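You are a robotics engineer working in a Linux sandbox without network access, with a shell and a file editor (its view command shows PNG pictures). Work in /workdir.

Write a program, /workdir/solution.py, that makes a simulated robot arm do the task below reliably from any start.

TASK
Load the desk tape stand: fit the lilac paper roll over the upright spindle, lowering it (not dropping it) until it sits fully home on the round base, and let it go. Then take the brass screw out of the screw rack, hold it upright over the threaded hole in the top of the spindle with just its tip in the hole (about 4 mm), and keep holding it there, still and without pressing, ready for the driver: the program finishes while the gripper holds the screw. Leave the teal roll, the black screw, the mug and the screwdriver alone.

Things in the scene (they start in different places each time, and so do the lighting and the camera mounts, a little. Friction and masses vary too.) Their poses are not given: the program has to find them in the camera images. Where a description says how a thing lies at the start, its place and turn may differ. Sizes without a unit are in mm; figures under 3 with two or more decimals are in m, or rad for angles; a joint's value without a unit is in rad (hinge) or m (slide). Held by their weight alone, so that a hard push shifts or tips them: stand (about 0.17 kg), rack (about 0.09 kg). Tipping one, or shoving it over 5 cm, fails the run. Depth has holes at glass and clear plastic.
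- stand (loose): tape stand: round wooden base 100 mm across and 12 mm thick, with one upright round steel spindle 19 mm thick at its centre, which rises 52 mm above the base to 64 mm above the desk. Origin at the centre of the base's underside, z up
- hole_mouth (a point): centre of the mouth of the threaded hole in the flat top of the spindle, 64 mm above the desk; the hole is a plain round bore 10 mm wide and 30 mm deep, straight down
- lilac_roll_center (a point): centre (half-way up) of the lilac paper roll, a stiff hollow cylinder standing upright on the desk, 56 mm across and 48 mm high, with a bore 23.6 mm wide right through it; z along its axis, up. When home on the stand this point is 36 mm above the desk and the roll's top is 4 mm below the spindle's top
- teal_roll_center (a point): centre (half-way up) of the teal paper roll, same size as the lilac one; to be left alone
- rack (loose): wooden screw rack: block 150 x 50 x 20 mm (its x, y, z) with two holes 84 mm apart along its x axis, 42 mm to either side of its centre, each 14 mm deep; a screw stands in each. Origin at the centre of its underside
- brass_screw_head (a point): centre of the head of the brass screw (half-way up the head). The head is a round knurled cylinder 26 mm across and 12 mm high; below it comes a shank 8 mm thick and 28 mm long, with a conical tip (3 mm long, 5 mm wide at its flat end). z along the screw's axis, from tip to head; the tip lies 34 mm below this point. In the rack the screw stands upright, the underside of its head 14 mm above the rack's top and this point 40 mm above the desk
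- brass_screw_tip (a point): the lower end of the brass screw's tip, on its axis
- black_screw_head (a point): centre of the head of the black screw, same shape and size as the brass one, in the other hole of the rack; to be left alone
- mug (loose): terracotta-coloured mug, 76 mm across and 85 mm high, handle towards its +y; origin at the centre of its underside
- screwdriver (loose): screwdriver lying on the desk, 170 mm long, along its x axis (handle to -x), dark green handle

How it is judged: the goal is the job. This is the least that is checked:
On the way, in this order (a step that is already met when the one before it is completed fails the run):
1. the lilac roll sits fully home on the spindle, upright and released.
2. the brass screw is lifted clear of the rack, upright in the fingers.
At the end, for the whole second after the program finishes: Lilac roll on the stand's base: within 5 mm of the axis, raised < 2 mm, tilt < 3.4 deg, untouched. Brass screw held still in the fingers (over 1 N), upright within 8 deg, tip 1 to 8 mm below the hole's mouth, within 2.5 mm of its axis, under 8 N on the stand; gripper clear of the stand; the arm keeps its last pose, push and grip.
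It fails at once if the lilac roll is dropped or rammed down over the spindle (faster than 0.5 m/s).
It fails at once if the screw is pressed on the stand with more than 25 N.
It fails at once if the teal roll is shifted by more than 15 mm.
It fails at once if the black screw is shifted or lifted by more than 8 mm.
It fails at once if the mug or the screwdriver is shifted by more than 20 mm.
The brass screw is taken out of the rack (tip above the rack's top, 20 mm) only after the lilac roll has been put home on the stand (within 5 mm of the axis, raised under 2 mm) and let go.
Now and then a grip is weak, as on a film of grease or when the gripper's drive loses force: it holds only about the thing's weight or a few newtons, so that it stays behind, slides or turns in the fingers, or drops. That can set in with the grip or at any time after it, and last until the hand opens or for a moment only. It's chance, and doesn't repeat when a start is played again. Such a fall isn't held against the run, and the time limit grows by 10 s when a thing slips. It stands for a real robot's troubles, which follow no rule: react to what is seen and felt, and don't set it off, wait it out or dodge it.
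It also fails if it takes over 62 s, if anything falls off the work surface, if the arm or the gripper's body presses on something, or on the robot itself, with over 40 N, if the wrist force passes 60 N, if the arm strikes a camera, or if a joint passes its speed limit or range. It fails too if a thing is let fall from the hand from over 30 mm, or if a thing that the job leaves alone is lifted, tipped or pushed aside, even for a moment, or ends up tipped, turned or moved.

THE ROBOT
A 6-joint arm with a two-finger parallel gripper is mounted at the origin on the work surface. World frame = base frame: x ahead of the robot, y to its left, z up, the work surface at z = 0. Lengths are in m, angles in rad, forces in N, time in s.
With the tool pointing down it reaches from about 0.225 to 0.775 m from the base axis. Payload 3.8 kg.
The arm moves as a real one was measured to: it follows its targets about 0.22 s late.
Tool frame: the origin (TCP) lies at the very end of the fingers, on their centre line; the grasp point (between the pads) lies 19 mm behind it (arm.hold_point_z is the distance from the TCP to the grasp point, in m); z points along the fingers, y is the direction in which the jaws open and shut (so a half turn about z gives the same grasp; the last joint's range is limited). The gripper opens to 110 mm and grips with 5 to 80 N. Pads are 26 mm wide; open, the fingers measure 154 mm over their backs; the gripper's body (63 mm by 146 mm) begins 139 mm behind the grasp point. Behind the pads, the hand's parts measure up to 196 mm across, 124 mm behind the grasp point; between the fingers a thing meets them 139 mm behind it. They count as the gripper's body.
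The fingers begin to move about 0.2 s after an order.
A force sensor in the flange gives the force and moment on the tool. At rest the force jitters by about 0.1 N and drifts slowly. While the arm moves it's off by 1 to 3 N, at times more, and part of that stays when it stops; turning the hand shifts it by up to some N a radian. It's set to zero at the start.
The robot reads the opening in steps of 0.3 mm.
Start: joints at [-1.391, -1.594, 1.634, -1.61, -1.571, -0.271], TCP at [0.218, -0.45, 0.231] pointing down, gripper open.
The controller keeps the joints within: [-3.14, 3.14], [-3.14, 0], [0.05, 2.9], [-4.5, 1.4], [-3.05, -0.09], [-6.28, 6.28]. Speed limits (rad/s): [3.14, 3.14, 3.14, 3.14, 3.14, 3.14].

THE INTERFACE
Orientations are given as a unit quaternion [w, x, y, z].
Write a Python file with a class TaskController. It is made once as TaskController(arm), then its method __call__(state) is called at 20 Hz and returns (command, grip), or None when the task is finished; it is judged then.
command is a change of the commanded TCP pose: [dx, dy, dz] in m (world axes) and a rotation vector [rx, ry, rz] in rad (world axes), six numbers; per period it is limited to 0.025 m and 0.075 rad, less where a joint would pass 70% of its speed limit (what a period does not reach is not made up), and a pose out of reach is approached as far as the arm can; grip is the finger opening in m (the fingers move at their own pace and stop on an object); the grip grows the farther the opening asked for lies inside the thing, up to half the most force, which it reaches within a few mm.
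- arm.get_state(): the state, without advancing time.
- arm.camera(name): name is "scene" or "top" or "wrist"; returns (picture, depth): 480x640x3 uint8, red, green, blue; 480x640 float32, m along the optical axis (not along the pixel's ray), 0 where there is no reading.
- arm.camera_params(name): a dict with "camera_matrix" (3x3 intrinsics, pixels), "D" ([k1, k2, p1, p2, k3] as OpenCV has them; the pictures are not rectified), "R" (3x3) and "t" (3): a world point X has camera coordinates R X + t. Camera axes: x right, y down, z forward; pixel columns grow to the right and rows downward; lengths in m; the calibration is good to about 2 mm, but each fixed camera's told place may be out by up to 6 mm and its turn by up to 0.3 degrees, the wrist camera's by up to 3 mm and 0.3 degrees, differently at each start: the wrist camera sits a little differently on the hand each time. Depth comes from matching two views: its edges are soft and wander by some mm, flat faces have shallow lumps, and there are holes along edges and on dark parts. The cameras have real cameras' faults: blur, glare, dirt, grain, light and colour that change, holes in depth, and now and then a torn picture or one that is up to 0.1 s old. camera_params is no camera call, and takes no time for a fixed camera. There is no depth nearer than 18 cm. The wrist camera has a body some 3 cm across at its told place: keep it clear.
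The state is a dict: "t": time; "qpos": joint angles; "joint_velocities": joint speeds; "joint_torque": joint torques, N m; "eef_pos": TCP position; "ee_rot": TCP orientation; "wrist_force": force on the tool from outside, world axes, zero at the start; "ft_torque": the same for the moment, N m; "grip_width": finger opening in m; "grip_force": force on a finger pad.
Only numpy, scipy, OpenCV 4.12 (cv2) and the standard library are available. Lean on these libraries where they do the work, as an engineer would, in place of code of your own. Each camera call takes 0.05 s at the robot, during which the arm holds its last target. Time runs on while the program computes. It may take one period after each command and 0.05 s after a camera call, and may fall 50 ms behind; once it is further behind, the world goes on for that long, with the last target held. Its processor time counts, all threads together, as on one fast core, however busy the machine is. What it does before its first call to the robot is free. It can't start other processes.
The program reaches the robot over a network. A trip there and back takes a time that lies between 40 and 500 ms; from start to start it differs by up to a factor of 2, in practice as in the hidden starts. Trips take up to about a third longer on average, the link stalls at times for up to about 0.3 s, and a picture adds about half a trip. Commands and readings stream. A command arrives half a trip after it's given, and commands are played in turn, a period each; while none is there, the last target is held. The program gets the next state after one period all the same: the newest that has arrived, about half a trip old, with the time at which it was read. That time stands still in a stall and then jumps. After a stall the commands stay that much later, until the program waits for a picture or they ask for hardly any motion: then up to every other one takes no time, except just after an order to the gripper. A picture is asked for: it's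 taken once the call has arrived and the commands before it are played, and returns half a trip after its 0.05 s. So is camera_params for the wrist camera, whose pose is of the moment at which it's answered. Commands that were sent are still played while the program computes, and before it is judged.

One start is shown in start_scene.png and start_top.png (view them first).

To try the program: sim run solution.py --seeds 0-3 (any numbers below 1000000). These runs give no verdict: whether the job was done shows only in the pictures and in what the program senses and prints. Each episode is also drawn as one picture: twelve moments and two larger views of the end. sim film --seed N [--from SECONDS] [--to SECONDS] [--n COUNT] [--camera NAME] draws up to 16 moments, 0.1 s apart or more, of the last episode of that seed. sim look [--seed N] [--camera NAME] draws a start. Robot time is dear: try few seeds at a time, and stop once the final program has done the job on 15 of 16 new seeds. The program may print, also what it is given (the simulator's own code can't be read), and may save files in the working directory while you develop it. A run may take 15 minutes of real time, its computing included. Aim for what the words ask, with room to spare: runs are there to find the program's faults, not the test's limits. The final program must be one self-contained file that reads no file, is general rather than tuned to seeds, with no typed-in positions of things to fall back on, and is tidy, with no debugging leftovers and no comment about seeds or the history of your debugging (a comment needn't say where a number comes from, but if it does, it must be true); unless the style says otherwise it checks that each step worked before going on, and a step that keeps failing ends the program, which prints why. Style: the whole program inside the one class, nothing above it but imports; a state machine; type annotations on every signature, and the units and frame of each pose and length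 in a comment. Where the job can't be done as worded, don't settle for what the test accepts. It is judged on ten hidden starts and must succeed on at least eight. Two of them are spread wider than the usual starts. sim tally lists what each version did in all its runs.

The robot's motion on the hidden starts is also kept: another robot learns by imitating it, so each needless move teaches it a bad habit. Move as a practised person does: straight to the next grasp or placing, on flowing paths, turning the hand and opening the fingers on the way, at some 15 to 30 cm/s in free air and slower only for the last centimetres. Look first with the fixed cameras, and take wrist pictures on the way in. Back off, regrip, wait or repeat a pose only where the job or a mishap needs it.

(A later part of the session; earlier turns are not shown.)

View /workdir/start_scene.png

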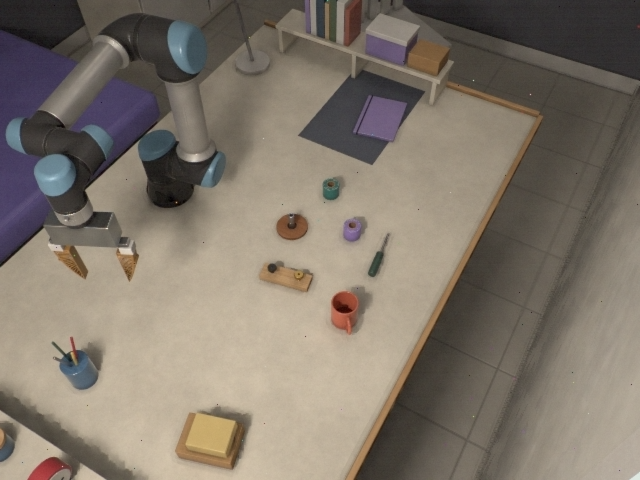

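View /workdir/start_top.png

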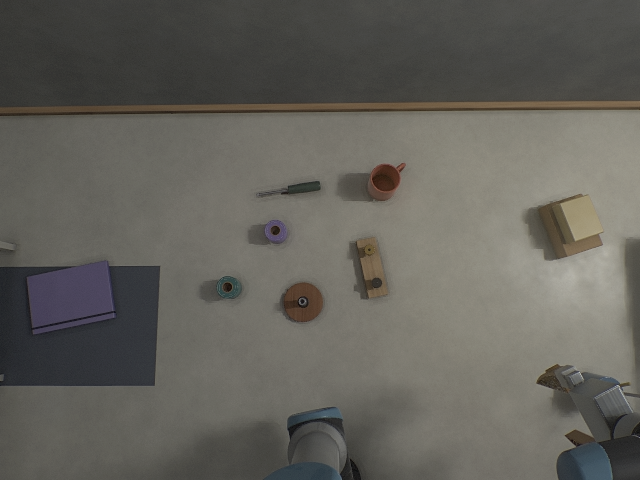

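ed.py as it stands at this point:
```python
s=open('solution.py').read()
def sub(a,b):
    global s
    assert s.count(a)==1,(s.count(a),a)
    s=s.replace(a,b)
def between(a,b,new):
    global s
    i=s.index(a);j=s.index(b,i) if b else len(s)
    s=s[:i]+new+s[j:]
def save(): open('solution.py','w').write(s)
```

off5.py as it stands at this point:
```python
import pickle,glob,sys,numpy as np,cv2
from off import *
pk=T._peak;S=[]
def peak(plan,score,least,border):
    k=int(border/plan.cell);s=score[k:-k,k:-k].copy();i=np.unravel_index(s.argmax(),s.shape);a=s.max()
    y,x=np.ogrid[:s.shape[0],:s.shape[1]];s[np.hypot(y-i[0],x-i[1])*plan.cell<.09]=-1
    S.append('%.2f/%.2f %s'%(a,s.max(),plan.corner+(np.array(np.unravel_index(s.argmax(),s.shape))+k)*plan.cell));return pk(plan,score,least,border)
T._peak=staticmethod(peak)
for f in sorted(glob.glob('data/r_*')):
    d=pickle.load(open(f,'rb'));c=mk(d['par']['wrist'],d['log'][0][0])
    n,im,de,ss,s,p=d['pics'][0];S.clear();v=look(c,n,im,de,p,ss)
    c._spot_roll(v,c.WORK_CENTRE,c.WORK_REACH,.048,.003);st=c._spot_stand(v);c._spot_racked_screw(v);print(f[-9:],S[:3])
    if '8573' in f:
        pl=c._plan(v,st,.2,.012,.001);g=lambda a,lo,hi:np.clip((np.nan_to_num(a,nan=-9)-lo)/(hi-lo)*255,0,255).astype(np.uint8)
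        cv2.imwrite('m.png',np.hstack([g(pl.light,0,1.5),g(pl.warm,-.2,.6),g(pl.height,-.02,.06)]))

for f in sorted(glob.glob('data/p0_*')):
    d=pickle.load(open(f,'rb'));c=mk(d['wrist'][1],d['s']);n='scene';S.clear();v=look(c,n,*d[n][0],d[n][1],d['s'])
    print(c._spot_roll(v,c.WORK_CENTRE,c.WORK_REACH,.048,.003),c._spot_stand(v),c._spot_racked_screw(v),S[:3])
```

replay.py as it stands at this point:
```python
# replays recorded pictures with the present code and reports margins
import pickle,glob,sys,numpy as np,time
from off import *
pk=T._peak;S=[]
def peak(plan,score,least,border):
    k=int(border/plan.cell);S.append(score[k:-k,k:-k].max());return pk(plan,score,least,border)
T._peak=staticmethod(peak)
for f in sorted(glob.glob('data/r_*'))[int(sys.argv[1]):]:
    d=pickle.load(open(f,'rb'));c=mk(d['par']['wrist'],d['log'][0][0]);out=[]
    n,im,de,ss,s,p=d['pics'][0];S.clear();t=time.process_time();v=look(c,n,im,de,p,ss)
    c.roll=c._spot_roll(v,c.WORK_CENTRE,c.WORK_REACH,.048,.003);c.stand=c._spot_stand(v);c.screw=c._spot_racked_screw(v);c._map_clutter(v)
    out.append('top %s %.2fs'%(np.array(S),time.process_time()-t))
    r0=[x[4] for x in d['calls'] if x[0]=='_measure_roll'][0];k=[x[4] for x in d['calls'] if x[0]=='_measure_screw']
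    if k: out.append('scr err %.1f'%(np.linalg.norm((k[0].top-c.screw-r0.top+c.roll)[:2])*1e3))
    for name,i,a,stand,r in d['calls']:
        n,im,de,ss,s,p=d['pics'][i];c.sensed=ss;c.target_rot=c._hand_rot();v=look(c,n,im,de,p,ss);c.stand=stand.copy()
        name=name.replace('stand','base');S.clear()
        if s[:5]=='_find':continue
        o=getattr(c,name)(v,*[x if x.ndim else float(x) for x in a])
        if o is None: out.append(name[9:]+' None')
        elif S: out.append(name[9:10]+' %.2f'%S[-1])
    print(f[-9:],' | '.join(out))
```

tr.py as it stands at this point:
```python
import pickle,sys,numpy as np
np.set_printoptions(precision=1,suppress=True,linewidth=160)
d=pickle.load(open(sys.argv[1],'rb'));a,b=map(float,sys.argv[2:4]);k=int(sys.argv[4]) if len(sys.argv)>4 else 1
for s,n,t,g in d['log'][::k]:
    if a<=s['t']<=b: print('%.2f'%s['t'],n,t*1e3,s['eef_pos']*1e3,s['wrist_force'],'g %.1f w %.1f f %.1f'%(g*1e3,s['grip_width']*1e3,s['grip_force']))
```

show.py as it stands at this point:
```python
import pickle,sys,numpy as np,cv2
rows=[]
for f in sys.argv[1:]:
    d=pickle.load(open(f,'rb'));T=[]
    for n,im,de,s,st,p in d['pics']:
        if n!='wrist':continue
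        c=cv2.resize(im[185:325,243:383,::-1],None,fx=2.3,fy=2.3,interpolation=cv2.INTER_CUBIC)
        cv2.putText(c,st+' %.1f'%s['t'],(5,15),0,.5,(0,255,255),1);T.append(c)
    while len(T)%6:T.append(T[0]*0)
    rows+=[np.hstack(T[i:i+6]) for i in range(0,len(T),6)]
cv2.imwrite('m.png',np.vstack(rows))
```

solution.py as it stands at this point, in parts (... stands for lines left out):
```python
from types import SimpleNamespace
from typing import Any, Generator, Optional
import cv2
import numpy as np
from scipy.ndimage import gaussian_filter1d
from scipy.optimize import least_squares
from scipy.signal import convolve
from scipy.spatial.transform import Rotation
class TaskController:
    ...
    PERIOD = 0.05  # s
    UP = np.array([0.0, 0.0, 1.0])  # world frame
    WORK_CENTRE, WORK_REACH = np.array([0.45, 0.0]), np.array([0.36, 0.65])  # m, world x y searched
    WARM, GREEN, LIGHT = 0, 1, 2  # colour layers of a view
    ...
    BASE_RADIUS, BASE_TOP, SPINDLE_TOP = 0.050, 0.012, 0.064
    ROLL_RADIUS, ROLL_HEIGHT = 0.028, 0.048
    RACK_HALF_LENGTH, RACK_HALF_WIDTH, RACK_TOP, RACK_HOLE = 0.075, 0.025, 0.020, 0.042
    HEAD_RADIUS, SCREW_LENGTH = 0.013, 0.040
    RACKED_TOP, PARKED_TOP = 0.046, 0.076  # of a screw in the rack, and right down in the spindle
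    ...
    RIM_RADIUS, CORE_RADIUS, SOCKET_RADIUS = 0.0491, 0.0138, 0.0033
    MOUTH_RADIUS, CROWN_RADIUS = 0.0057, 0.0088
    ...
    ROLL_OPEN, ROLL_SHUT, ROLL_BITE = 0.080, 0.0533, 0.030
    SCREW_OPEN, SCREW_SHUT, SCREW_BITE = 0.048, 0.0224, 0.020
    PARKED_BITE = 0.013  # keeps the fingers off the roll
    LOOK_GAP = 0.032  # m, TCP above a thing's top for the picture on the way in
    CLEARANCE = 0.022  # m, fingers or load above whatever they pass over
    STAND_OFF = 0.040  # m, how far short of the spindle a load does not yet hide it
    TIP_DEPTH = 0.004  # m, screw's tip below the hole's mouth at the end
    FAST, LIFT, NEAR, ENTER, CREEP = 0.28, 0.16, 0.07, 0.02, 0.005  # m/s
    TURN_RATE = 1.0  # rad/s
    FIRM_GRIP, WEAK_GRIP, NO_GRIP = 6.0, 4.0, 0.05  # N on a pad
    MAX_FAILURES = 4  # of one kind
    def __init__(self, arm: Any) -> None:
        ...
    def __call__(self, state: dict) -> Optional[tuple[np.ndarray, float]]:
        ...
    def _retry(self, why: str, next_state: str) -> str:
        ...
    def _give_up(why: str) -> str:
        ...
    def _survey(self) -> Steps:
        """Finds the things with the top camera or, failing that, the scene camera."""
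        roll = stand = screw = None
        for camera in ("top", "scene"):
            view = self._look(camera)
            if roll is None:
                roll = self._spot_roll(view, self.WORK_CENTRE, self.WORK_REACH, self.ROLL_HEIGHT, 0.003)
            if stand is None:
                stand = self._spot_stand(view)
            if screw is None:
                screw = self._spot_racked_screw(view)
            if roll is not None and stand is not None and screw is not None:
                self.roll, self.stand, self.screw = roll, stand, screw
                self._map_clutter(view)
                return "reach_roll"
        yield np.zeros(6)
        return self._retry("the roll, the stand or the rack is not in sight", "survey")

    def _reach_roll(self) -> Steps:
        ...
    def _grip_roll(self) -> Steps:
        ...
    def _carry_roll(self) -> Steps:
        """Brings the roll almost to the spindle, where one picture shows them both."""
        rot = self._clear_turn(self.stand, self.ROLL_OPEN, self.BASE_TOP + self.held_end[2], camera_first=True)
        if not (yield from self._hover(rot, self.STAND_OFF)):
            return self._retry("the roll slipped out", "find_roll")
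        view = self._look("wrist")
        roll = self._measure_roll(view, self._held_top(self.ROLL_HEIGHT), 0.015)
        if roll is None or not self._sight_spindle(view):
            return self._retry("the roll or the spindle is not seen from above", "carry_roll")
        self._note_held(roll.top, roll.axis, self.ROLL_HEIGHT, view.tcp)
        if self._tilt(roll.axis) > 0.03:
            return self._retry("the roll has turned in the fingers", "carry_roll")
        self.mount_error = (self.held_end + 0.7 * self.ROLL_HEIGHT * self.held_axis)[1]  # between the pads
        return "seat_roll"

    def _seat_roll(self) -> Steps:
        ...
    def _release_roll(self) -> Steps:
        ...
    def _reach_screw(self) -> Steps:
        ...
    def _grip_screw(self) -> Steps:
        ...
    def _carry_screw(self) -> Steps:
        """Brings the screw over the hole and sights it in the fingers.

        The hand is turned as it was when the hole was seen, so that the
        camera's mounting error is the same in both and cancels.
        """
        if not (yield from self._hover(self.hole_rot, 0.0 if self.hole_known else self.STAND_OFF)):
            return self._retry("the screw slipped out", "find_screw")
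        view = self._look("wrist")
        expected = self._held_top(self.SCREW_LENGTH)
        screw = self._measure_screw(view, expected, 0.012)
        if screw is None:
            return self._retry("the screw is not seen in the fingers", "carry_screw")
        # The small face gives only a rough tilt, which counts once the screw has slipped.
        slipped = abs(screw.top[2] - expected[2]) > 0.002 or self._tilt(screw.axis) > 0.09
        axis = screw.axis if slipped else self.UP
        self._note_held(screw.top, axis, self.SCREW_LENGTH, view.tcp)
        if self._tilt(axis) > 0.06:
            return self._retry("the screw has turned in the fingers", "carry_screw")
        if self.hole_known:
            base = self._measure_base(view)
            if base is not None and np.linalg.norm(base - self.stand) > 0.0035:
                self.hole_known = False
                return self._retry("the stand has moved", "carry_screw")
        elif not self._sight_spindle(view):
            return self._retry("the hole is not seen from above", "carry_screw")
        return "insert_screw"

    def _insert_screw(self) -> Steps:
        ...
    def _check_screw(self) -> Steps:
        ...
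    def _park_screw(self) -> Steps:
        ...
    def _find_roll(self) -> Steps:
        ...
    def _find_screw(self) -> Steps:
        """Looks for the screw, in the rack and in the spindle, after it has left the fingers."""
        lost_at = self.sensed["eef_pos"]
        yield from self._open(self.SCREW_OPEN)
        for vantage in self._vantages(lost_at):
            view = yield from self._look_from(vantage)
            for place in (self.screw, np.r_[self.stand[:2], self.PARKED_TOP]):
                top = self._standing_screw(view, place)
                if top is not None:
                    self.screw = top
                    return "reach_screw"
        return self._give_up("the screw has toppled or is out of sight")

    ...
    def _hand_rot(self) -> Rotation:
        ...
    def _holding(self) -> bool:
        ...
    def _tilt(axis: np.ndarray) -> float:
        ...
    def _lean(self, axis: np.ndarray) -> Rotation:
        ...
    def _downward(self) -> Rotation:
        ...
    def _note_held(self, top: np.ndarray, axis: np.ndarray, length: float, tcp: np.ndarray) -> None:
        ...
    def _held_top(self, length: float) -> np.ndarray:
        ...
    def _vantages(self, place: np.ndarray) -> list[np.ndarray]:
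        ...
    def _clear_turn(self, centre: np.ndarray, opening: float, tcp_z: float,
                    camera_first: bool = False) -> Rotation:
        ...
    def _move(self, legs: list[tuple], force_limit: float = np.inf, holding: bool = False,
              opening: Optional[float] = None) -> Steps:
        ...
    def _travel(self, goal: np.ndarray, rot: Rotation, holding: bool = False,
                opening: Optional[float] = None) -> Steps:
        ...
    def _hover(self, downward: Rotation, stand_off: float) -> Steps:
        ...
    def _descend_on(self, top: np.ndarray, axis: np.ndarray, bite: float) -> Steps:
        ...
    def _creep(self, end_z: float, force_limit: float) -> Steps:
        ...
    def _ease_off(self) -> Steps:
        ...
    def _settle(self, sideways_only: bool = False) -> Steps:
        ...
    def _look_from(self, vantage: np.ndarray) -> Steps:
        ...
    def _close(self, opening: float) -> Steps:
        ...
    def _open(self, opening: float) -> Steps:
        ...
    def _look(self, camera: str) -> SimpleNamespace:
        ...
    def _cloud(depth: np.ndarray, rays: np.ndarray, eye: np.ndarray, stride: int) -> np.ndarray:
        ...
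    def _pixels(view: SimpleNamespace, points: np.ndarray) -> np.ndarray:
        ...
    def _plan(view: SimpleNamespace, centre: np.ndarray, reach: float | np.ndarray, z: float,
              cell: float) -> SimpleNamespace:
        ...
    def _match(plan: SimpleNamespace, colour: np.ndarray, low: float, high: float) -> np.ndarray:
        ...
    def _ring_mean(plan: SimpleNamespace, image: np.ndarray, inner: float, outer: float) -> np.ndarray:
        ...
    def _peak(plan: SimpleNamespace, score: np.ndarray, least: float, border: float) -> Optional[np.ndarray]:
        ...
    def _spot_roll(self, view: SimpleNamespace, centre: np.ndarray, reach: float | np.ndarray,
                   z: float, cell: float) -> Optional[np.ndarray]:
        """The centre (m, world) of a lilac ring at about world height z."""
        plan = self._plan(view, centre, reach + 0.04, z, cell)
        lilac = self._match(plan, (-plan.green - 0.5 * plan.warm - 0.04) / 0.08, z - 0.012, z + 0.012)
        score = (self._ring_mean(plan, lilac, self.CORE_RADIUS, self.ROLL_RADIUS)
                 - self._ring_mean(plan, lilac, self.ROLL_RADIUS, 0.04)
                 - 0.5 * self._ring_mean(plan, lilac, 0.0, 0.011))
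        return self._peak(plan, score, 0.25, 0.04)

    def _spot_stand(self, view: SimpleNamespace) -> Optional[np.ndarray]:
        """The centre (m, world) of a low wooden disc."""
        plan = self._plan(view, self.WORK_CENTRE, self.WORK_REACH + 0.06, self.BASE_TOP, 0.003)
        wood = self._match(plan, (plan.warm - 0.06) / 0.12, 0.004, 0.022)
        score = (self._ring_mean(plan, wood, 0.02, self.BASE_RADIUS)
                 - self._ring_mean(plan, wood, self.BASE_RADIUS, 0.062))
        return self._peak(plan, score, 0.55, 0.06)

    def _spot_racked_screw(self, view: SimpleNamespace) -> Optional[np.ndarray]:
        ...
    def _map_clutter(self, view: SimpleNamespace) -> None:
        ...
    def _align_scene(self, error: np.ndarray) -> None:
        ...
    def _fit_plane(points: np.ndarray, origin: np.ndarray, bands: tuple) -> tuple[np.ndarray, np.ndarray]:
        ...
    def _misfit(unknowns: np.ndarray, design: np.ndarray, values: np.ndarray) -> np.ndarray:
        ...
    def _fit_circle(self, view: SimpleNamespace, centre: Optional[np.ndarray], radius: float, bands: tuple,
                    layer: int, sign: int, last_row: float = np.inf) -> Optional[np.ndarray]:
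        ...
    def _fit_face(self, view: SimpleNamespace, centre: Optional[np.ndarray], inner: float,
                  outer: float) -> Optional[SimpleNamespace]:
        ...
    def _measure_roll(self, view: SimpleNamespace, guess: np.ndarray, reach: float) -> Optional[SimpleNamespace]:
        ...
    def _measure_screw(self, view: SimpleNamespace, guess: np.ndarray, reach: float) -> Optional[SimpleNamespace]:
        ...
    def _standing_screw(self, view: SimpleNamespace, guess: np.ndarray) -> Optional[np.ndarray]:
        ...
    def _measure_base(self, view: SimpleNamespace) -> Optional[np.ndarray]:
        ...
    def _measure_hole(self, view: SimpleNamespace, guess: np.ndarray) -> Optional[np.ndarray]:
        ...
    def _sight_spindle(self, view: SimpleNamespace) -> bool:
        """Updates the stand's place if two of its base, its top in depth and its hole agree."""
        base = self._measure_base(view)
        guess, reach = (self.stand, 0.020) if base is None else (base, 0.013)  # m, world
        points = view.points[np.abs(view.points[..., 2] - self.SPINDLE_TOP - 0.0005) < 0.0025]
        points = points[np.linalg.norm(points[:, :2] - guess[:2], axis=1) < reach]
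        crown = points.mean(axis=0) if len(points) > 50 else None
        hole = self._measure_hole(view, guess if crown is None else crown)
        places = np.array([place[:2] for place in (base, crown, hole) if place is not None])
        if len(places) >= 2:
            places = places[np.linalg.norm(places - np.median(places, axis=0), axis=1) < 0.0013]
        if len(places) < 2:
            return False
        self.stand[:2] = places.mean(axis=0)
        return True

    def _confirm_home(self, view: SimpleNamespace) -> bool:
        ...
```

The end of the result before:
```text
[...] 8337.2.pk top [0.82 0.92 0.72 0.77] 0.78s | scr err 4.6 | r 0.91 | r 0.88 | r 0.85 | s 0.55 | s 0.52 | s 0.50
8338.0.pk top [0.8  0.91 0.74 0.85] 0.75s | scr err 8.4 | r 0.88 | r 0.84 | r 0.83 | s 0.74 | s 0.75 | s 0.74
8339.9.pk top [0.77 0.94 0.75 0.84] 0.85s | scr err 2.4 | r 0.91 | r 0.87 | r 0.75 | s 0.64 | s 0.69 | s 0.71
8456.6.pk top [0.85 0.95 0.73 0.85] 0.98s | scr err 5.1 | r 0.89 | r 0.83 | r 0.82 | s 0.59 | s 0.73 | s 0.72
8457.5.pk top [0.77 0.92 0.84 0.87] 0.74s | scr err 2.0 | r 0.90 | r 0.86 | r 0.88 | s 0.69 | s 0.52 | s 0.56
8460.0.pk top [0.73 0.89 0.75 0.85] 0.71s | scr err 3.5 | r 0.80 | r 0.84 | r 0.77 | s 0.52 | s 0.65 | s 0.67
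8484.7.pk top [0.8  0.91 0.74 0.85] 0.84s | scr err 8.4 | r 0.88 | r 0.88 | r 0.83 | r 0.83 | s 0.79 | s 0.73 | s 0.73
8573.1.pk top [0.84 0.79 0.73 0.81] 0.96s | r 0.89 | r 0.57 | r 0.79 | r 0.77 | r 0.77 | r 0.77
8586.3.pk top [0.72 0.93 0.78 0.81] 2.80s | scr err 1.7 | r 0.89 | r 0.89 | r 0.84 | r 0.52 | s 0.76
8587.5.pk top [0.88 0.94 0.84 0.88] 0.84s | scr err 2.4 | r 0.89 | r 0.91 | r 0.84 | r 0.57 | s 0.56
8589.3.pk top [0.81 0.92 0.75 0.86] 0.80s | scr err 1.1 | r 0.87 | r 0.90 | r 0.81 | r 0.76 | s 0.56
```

```bash
cd /workdir; python3 - <<'E'
from ed import *
sub("""        lilac = self._match(plan, (-plan.green - 0.5 * plan.warm - 0.04) / 0.08, z - 0.012, z + 0.012)
""","""        lilac = self._match(plan, np.minimum(-plan.green - 0.04, -plan.warm) / 0.07, z - 0.013, z + 0.013)
""")
sub("score, 0.25, 0.04)","score, 0.3, 0.04)")
sub("score, 0.55, 0.06)","score, 0.5, 0.06)")
sub("""            for place in (self.screw, np.r_[self.stand[:2], self.PARKED_TOP]):
                top = self._standing_screw(view, place)
                if top is not None:
                    self.screw = top
                    return "reach_screw"
""","""            top = self._standing_screw(view, self.screw)
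            if top is None:
                top = self._standing_screw(view, np.r_[self.stand[:2], self.PARKED_TOP])
            if top is None:  # the rack may have been shifted
                guess = self._spot_racked_screw(view)
                top = None if guess is None else self._standing_screw(view, guess)
            if top is not None:
                self.screw = top
                return "reach_screw"
""")
sub("""        if roll is None or not self._sight_spindle(view):
            return self._retry("the roll or the spindle is not seen from above", "carry_roll")
""","""        if roll is None:
            return self._retry("the roll is not seen in the fingers", "carry_roll")
""")
sub("""        self.mount_error = (self""","""        if not self._sight_spindle(view):
            return self._retry("the spindle is not seen from above", "carry_roll")
        self.mount_error = (self""")
sub("""        if len(places) < 2:
            return False
""","""        if len(places) < 2:
            rough = self._spot_stand(view)
            self.stand = self.stand if rough is None else rough
            return False
""")
sub('''"""Updates the stand's place if two of its base, its top in depth and its hole agree."""''','''"""Fixes the stand's place if two of its base, its top in depth and its hole agree.

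        If they do not, the stand is sought afresh for the next attempt.
        """''')
sub('''"the hole is not seen from above"''','''"the spindle is not seen from above"''')
save()
E
python3 off5.py; python3 replay.py 0 | cut -d'|' -f3-
```

```text
8061.9.pk ['0.85/0.09 [0.39 0.65]', '0.91/0.35 [ 0.56 -0.14]', '0.76/0.20 [ 0.43 -0.06]']
8063.6.pk ['0.88/0.05 [0.41 0.56]', '0.91/0.29 [ 0.44 -0.26]', '0.74/0.28 [ 0.6  -0.58]']
8065.1.pk ['0.87/0.07 [0.43 0.55]', '0.91/0.35 [ 0.54 -0.26]', '0.85/0.29 [0.62 0.09]']
8287.7.pk ['0.83/0.12 [0.49 0.6 ]', '0.91/0.36 [ 0.53 -0.3 ]', '0.77/0.26 [ 0.61 -0.58]']
8288.6.pk ['0.83/0.07 [0.37 0.61]', '0.91/0.34 [ 0.59 -0.3 ]', '0.82/0.28 [ 0.61 -0.58]']
8291.1.pk ['0.81/0.09 [0.4  0.64]', '0.92/0.35 [ 0.48 -0.2 ]', '0.73/0.23 [ 0.41 -0.19]']
8295.4.pk ['0.88/0.15 [0.42 0.56]', '0.95/0.39 [ 0.57 -0.22]', '0.73/0.27 [ 0.61 -0.58]']
8334.4.pk ['0.80/0.07 [0.43 0.59]', '0.93/0.33 [ 0.8  -0.16]', '0.69/0.26 [0.74 0.11]']
8337.2.pk ['0.84/0.05 [0.51 0.61]', '0.92/0.33 [ 0.53 -0.37]', '0.72/0.24 [0.5  0.14]']
8338.0.pk ['0.83/0.05 [0.49 0.62]', '0.91/0.38 [ 0.39 -0.19]', '0.74/0.33 [ 0.61 -0.58]']
8339.9.pk ['0.79/0.07 [0.4  0.55]', '0.94/0.32 [ 0.44 -0.15]', '0.75/0.29 [ 0.62 -0.04]']
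8456.6.pk ['0.88/0.15 [0.42 0.56]', '0.95/0.39 [ 0.57 -0.22]', '0.73/0.27 [ 0.61 -0.58]']
8457.5.pk ['0.81/0.10 [0.4  0.63]', '0.92/0.39 [ 0.56 -0.25]', '0.84/0.24 [ 0.62 -0.25]']
8460.0.pk ['0.79/0.12 [0.43 0.54]', '0.89/0.34 [ 0.48 -0.33]', '0.75/0.32 [ 0.61 -0.58]']
8484.7.pk ['0.83/0.05 [0.49 0.62]', '0.91/0.38 [ 0.39 -0.19]', '0.74/0.33 [ 0.61 -0.58]']
8573.1.pk ['0.85/0.09 [0.38 0.61]', '0.79/0.37 [ 0.66 -0.18]', '0.73/0.31 [ 0.61 -0.58]']
8586.3.pk ['0.76/0.13 [0.41 0.64]', '0.93/0.37 [ 0.52 -0.22]', '0.78/0.22 [ 0.46 -0.22]']
8587.5.pk ['0.91/0.08 [0.43 0.63]', '0.94/0.39 [ 0.64 -0.24]', '0.84/0.32 [ 0.61 -0.59]']
8589.3.pk ['0.82/0.06 [0.47 0.64]', '0.92/0.39 [ 0.59 -0.17]', '0.75/0.24 [0.68 0.11]']
[0.62 0.24 0.05] [0.5  0.15 0.01] [ 0.57 -0.17  0.05] ['0.52/0.08 [0.46 0.63]', '0.72/0.41 [ 0.49 -0.15]', '0.71/0.21 [ 0.44 -0.14]']
[0.59 0.26 0.05] [0.61 0.02 0.01] [ 0.47 -0.14  0.05] ['0.62/0.06 [0.52 0.51]', '0.77/0.44 [ 0.48 -0.13]', '0.63/0.29 [0.61 0.  ]']
 r 0.92 | r 0.90 | r 0.87 | s 0.61 | s 0.53 | s 0.54
 r 0.92 | r 0.91 | r 0.75 | s 0.70 | s 0.77 | s 0.77
 r 0.93 | r 0.91 | r 0.89 | s 0.66 | s 0.61 | s 0.62
 r 0.92 | r 0.88 | r 0.89 | s 0.68 | s 0.65 | s 0.64
 r 0.91 | r 0.90 | r 0.91 | s 0.47 | s 0.54 | s 0.52
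 r 0.92 | r 0.89 | r 0.83 | s 0.62 | s 0.68 | s 0.67
 r 0.93 | r 0.89 | r 0.91 | s 0.61 | s 0.72 | s 0.72
 r 0.92 | r 0.88 | r 0.90 | s 0.69 | s 0.66 | s 0.66
 r 0.92 | r 0.88 | r 0.89 | s 0.55 | s 0.52 | s 0.50
 r 0.91 | r 0.88 | r 0.90 | s 0.74 | s 0.75 | s 0.74
 r 0.93 | r 0.90 | r 0.88 | s 0.64 | s 0.69 | s 0.71
 r 0.91 | r 0.87 | r 0.91 | s 0.59 | s 0.73 | s 0.72
 r 0.91 | r 0.89 | r 0.91 | s 0.69 | s 0.52 | s 0.56
 r 0.93 | r 0.88 | r 0.89 | s 0.52 | s 0.65 | s 0.67
 r 0.90 | r 0.91 | r 0.88 | r 0.90 | s 0.79 | s 0.73 | s 0.73
 r 0.69 | r 0.82 | r 0.81 | r 0.81 | r 0.81
 r 0.92 | r 0.91 | r 0.87 | r 0.77 | s 0.76
 r 0.92 | r 0.93 | r 0.89 | r 0.80 | s 0.56
 r 0.89 | r 0.92 | r 0.89 | r 0.90 | s 0.56
```

```bash
cd /workdir; cat > injA.py <<'E'
def inject(s,st,n,r):
    dt=st['t']-s.entered
    if n=='_carry_roll' and s.seen[n]==1 and 1.1<dt<1.4: return r[0],r[1]+0.005
    if n=='_carry_screw' and s.seen[n]==1 and dt<0.3: return r[0],r[1]+0.005
    return r
E
cat > injB.py <<'E'
_s0,_i0=_Base._seat_roll,_Base._insert_screw
def _seat_roll(s):
    if '_seat_roll' not in s.seen: s.stand[0]+=0.006
    return (yield from _s0(s))
def _insert_screw(s):
    if '_insert_screw' not in s.seen: s.stand[1]+=0.006
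    return (yield from _i0(s))
TaskController._seat_roll=_seat_roll;TaskController._insert_screw=_insert_screw
def inject(s,st,n,r): return r
E
cat > injC.py <<'E'
def inject(s,st,n,r):
    if n=='_grip_roll' and not s.failures and r[1]<.06: return r[0],0.0552
    if n in('_insert_screw','_check_screw','_park_screw') and s.seen['_insert_screw']==1 and r[1]<.03: return r[0],0.0247
    return r
E
cat > injD.py <<'E'
def inject(s,st,n,r):
    dt=st['t']-s.entered
    if n=='_seat_roll' and s.seen[n]==1 and 1.7<dt<2.0: return r[0],r[1]+0.005
    if n=='_insert_screw' and s.seen[n]==1 and 0.8<dt<1.1: return r[0],r[1]+0.005
    return r
E
for p in A:22 B:8 C:24 D:25; do cat solution.py devtail.py inj${p%:*}.py > dev.py; sim run dev.py --seeds ${p#*:}; done
```

```text
seed 22: ran (36.15 s, 1.85 s of it while the program computed)
  peaks (forces smoothed over 0.04 s; joint_speed as a share of its limit): {'wrist_N': 10.33, 'joint_speed': 0.29}
  printed:
    Trying again: the roll slipped out.
    8.76 _find_roll [536.8  75.7 104. ] w 53.7 f 0.0
        _measure_roll None tcp [537.2  75.5 104. ]
    9.21 _reach_roll [537.1  75.5 104. ] w 64.8 f 0.0
    12.03 _grip_roll [556.1 106.   33.7] w 79.9 f 0.0
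    12.53 _carry_roll [556.  103.4  25.9] w 54.3 f 14.1
    Trying again: the roll slipped out.
    13.18 _find_roll [556.2 103.4  58.5] w 53.5 f 0.0
        _measure_roll None tcp [554.5 101.1  99.5]
    14.58 _reach_roll [554.4 100.9  99.4] w 79.9 f 0.0
    17.09 _grip_roll [553.  106.2  33.2] w 79.9 f 0.0
    17.63 _carry_roll [553.  103.8  25.7] w 53.7 f 8.8
    19.19 _seat_roll [538.7  76.5 103.8] w 53.5 f 12.0
    22.47 _release_roll [553.2  38.4  30.3] w 53.5 f 12.1
    22.79 _reach_screw [553.   38.4  30.4] w 69.7 f 0.0
    26.02 _grip_screw [ 673.5 -171.7   34.6] w 48.1 f 0.0
    26.52 _carry_screw [ 673.6 -171.7   26.2] w 23.2 f 7.5
    Trying again: the screw slipped out.
    26.93 _find_screw [ 673.3 -171.6   31.1] w 27.0 f 0.0
    27.48 _reach_screw [ 673.6 -171.7   64.2] w 47.8 f 0.0
    29.60 _grip_screw [ 673.3 -171.8   35. ] w 48.1 f 0.0
    30.10 _carry_screw [ 673.3 -171.7   26. ] w 23.2 f 7.0
    32.45 _insert_screw [553.4  37.6 106.2] w 22.7 f 9.9
    34.48 _check_screw [553.5  38.6  81.5] w 22.7 f 9.9
    Done: the roll is home and the screw is held with its tip in the hole.
    roll-hole [-0.6  0.6 -4.1]
    base-hole [array([-0.8,  0.1]), array([-0.1,  0.1])] screw [-0.1 -0.1 36.2] tilts [array([-0.9,  0.2]), array([-1.6,  0.6]), array([0.4, 1.5]), array([-1.8, -1. ]), array([-0.6, -0. ])]
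    mount -0.63 screw-in-hand y -0.55
    end [553.5  38.6  80.7] F [0.1 0.3 0.1] grip 9.9
    data/r_1799219119.0.pk
seed 22 drawn, picture: /workdir/pics/film_23_22.png
1 run
seed 8: ran (29.07 s, 0.88 s of it while the program computed)
  peaks (forces smoothed over 0.04 s; joint_speed as a share of its limit): {'wrist_N': 35.14, 'joint_speed': 0.26}
  printed:
        _measure_roll None tcp [437.1 188.3  75.3]
    Trying again: the roll did not go home.
    9.52 _carry_roll [435.8 188.5  77.9] w 53.7 f 18.7
    Trying again: the roll has turned in the fingers.
    11.86 _seat_roll [418.4 224.9 100.7] w 53.7 f 20.3
    14.64 _release_roll [429.2 188.8  26.4] w 53.7 f 20.5
    14.96 _reach_screw [429.  188.7  26.4] w 74.0 f 0.0
    18.72 _grip_screw [ 549.  -201.9   34.7] w 48.1 f 0.0
    19.22 _carry_screw [ 548.9 -201.9   26.3] w 23.2 f 7.5
    22.17 _insert_screw [429.5 188.2 105.9] w 22.7 f 9.9
    Trying again: the tip did not go into the hole.
    23.70 _carry_screw [428.4 194.4  83.9] w 22.7 f 9.9
    24.81 _insert_screw [411.1 229.8 105.9] w 22.7 f 9.9
    27.33 _check_screw [427.9 189.1  81.3] w 22.7 f 9.9
    Done: the roll is home and the screw is held with its tip in the hole.
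    roll-hole [ 0.1 -0.4 -3.9]
    base-hole [array([ 0.5, -0.5]), array([-0.9, -0.2]), array([ 0.2, -0.4]), array([-0., -0.])] screw [-0.2 -0.1 36.2] tilts [array([0.5, 0.4]), array([ 0.6, -0.1]), array([0.3, 0.4]), array([0.7, 0. ])]
    mount 0.89 screw-in-hand y 1.22
    end [427.9 189.1  80.5] F [ 0.2  0.6 -0.2] grip 9.9
    data/r_1799219198.4.pk
seed 8 drawn, picture: /workdir/pics/film_24_8.png
1 run
seed 24: ran (27.45 s, 0.64 s of it while the program computed)
  peaks (forces smoothed over 0.04 s; joint_speed as a share of its limit): {'wrist_N': 11.7, 'joint_speed': 0.23}
  printed:
    Trying again: the grip on the roll is weak.
    7.34 _carry_roll [528.2 176.5  18. ] w 54.5 f 10.2
    9.34 _seat_roll [479.   16.  103.9] w 53.7 f 23.4
    12.35 _release_roll [492.9 -22.   29.7] w 53.7 f 23.4
    12.64 _reach_screw [492.7 -21.9  29.7] w 69.7 f 0.0
    15.53 _grip_screw [ 518.5 -202.8   33.7] w 48.1 f 0.0
    15.98 _carry_screw [ 518.5 -202.9   26.2] w 23.5 f 8.8
    18.03 _insert_screw [495.  -22.6 106. ] w 23.0 f 20.1
    20.02 _check_screw [493.4 -23.   81.7] w 24.8 f 1.8
    Trying again: the screw is loose in the fingers.
    20.12 _park_screw [493.4 -23.   81.2] w 24.8 f 1.8
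    21.96 _grip_screw [493.4 -22.9  63.2] w 41.0 f 0.0
    22.56 _carry_screw [493.5 -23.   63. ] w 23.5 f 8.9
    23.76 _insert_screw [493.5 -23.  112.3] w 23.0 f 20.1
    25.74 _check_screw [493.7 -23.6  89. ] w 23.0 f 20.1
    Done: the roll is home and the screw is held with its tip in the hole.
    roll-hole [-0.4  0.7 -4.1]
    base-hole [array([-0.9,  0.7]), array([-0. ,  0.3]), array([ 0.1, -0.1])] screw [-0.1  0.  36.9] tilts [array([-0.4, -0. ]), array([-1.4,  0.5]), array([0.2, 0.7]), array([-2.8,  2. ]), array([1.4, 0.3])]
    mount 1.59 screw-in-hand y 1.73
    end [493.7 -23.6  88.2] F [-0.1 -0.1  0.6] grip 20.1
    data/r_1799219309.4.pk
seed 24 drawn, picture: /workdir/pics/film_25_24.png
1 run
seed 25: ran (25.53 s, 0.87 s of it while the program computed)
  peaks (forces smoothed over 0.04 s; joint_speed as a share of its limit): {'wrist_N': 3.12, 'joint_speed': 0.28}
  printed:
    Trying again: the screw slipped out.
    18.32 _find_screw [604.  -68.5  81. ] w 22.4 f 0.0
    18.82 _reach_screw [604.  -68.5  80.3] w 42.1 f 0.0
    20.44 _grip_screw [604.  -68.1  70.4] w 48.1 f 0.0
    20.89 _carry_screw [604.  -68.1  63. ] w 23.5 f 8.8
    21.94 _insert_screw [604.9 -68.  112.3] w 23.0 f 20.1
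    23.93 _check_screw [603.7 -68.3  88.6] w 23.0 f 20.1
    Done: the roll is home and the screw is held with its tip in the hole.
    roll-hole [-1.   1.3 -4.2]
    base-hole [array([0.3, 0.4]), array([0.7, 0.2]), array([0.8, 0.1])] screw [-0.1 -0.  36.5] tilts [array([ 0.7, -0.2]), array([1.3, 0.4]), array([1.4, 0.1]), array([ 0.3, -0.2]), array([-0.5,  0.7]), array([0.3, 0.4]), array([ 1. , -1.5]), array([ 0.4, -0.2])]
    mount 1.00 screw-in-hand y 1.15
    end [603.8 -68.3  87.9] F [-0.2  0.2  0.4] grip 20.1
    data/r_1799219398.1.pk
seed 25 drawn, picture: /workdir/pics/film_26_25.png
1 run
```

```bash
cd /workdir; python3 tr.py data/r_1799219198.4.pk 23.2 24.3; echo; python3 tr.py data/r_1799219119.0.pk 12.2 13.3;  python3 show.py data/r_1799219119.0.pk data/r_1799219198.4.pk
```

View /workdir/m.png

```text
23.20 _insert_screw [428.3 194.4  84.7] [428.2 194.3  86.8] [ 0.2  0.7 -0.4] g 22.4 w 22.7 f 9.9
23.26 _insert_screw [428.3 194.4  84.4] [428.2 194.3  86. ] [ 0.4  0.4 -0.2] g 22.4 w 22.7 f 9.9
23.31 _insert_screw [428.3 194.4  84.2] [428.2 194.4  85.6] [ 0.4  0.4 -0.4] g 22.4 w 22.7 f 9.9
23.35 _insert_screw [428.3 194.4  83.9] [428.2 194.3  85.3] [ 0.2  0.4 -0.6] g 22.4 w 22.7 f 9.9
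23.40 _insert_screw [428.3 194.4  83.7] [428.2 194.4  85.1] [ 0.3  0.6 -0. ] g 22.4 w 22.7 f 9.9
23.45 _insert_screw [428.3 194.4  83.4] [428.2 194.4  84.9] [ 0.3 -0.1 -0.5] g 22.4 w 22.7 f 9.9
23.50 _insert_screw [428.3 194.4  83.2] [428.2 194.4  84.6] [0.4 0.5 0. ] g 22.4 w 22.7 f 9.9
23.55 _insert_screw [428.3 194.4  82.9] [428.3 194.4  84.4] [0.4 0.  0.1] g 22.4 w 22.7 f 9.9
23.60 _insert_screw [428.3 194.4  82.7] [428.3 194.4  84.2] [-0.3  0.3  0.9] g 22.4 w 22.7 f 9.9
23.65 _insert_screw [428.3 194.4  84. ] [428.4 194.4  84. ] [-0.3  0.1  2.7] g 22.4 w 22.7 f 9.9
23.70 _carry_screw [428.3 194.4  84.3] [428.4 194.4  83.9] [-0.7 -0.2  4.1] g 22.4 w 22.7 f 9.9
23.74 _carry_screw [428.3 194.4  85.5] [428.5 194.4  83.7] [-0.6 -0.1  5.3] g 22.4 w 22.7 f 9.9
23.80 _carry_screw [428.3 194.4  88.2] [428.5 194.4  83.7] [-0.7 -0.2  5.9] g 22.4 w 22.7 f 9.9
23.85 _carry_screw [428.2 194.6  92.5] [428.5 194.4  83.8] [-1.   0.   4.5] g 22.4 w 22.7 f 9.9
23.90 _carry_screw [427.6 195.8  97.5] [428.5 194.4  83.9] [-0.3 -0.1  2.9] g 22.4 w 22.7 f 9.9
23.95 _carry_screw [426.3 198.5 101.8] [428.3 194.4  84.3] [-0.1 -0.1 -0.2] g 22.4 w 22.7 f 9.9
24.00 _carry_screw [424.1 203.  104.5] [428.2 194.4  85.4] [-0.7 -0.6 -0.7] g 22.4 w 22.7 f 9.9
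24.05 _carry_screw [421.2 209.  105.7] [428.1 194.5  87.2] [ 0.2 -0.7 -1.6] g 22.4 w 22.7 f 9.9
24.10 _carry_screw [417.9 215.7 105.9] [427.9 194.9  90. ] [ 0.4 -0.8 -0.9] g 22.4 w 22.7 f 9.9
24.15 _carry_screw [415.  221.7 105.9] [427.5 195.9  93.2] [-0.1 -1.2 -0.4] g 22.4 w 22.7 f 9.9
24.20 _carry_screw [412.8 226.2 105.9] [426.7 197.9  96.5] [-0.5 -0.8 -0.5] g 22.4 w 22.7 f 9.9
24.25 _carry_screw [411.5 228.9 105.9] [425.2 201.   99.3] [ 0.3 -0.  -0.5] g 22.4 w 22.7 f 9.9
24.30 _carry_screw [411.  230.1 105.9] [423.3 205.1 101.4] [ 0.9 -1.3 -0.1] g 22.4 w 22.7 f 9.9

12.23 _grip_roll [556.  103.4  25.7] [555.9 104.   27.5] [-0.7 -0.3  0.5] g 53.3 w 79.9 f 0.0
12.28 _grip_roll [556.  103.4  25.7] [555.9 103.8  26.9] [-0.1 -0.6  0.5] g 53.3 w 79.9 f 0.0
12.32 _grip_roll [556.  103.4  25.7] [555.9 103.6  26.5] [-0.2 -0.7  1. ] g 53.3 w 79.9 f 0.0
12.38 _grip_roll [556.  103.4  25.7] [555.9 103.5  26.2] [-0.1 -0.3  0.5] g 53.3 w 68.3 f 0.0
12.43 _grip_roll [556.  103.4  25.7] [556.  103.5  26. ] [-0.4 -0.5  1. ] g 53.3 w 58.6 f 0.0
12.47 _grip_roll [556.  103.4  25.7] [556.  103.4  26. ] [-0.8 -0.7  1.3] g 53.3 w 55.6 f 2.7
12.53 _carry_roll [556.  103.4  26. ] [556.  103.4  25.9] [-0.5 -0.2  2.2] g 53.3 w 54.3 f 14.1
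12.58 _carry_roll [556.  103.4  27.3] [556.  103.4  25.9] [-0.6  0.   2.4] g 53.3 w 54.0 f 21.2
12.62 _carry_roll [556.  103.4  30.2] [556.  103.4  25.9] [-0.6 -0.6  2.5] g 53.3 w 53.7 f 22.3
12.68 _carry_roll [556.  103.4  35.1] [556.  103.4  25.9] [-0.3 -0.5  1. ] g 53.3 w 53.7 f 9.6
12.73 _carry_roll [556.  103.4  41.7] [556.  103.4  25.8] [-0.3 -0.4  0.8] g 53.3 w 54.3 f 3.7
12.78 _carry_roll [556.  103.4  49.2] [555.9 103.4  26. ] [-0.3 -0.5  0. ] g 53.3 w 54.3 f 2.8
12.83 _carry_roll [556.  103.4  57. ] [555.9 103.4  26.6] [ 0.1 -0.6  0.1] g 53.3 w 54.3 f 2.7
12.88 _carry_roll [556.  103.4  64.9] [555.8 103.4  27.6] [-0.8 -0.3 -0.5] g 53.3 w 54.3 f 2.6
12.93 _carry_roll [556.  103.4  72.7] [555.8 103.4  29.9] [-0.1 -0.1 -1.1] g 53.3 w 54.3 f 2.6
12.98 _carry_roll [556.  103.4  80.5] [555.8 103.4  34.2] [ 0.4 -0.3 -0.3] g 53.3 w 54.3 f 2.6
13.03 _carry_roll [555.9 103.2  88.1] [555.9 103.4  38.2] [-0.4 -0.7 -0.9] g 53.3 w 54.3 f 2.6
13.08 _carry_roll [555.5 102.6  94.6] [556.  103.4  44.9] [-0.1 -0.4 -0.4] g 53.3 w 54.0 f 2.6
13.12 _carry_roll [554.5 101.1  99.5] [556.1 103.4  50.3] [-0.6 -1.  -1. ] g 53.3 w 53.7 f 2.1
13.18 _find_roll [554.5 101.1  99.5] [556.2 103.4  58.5] [-0.1  0.1 -0. ] g 80.0 w 53.5 f 0.0
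13.22 _find_roll [554.5 101.1  99.5] [556.2 103.4  63.2] [-0.1 -1.2 -0.1] g 80.0 w 53.5 f 0.0
13.28 _find_roll [554.5 101.1  99.5] [556.2 103.3  73. ] [-1.1 -0.3  0.9] g 80.0 w 53.2 f 0.0
```

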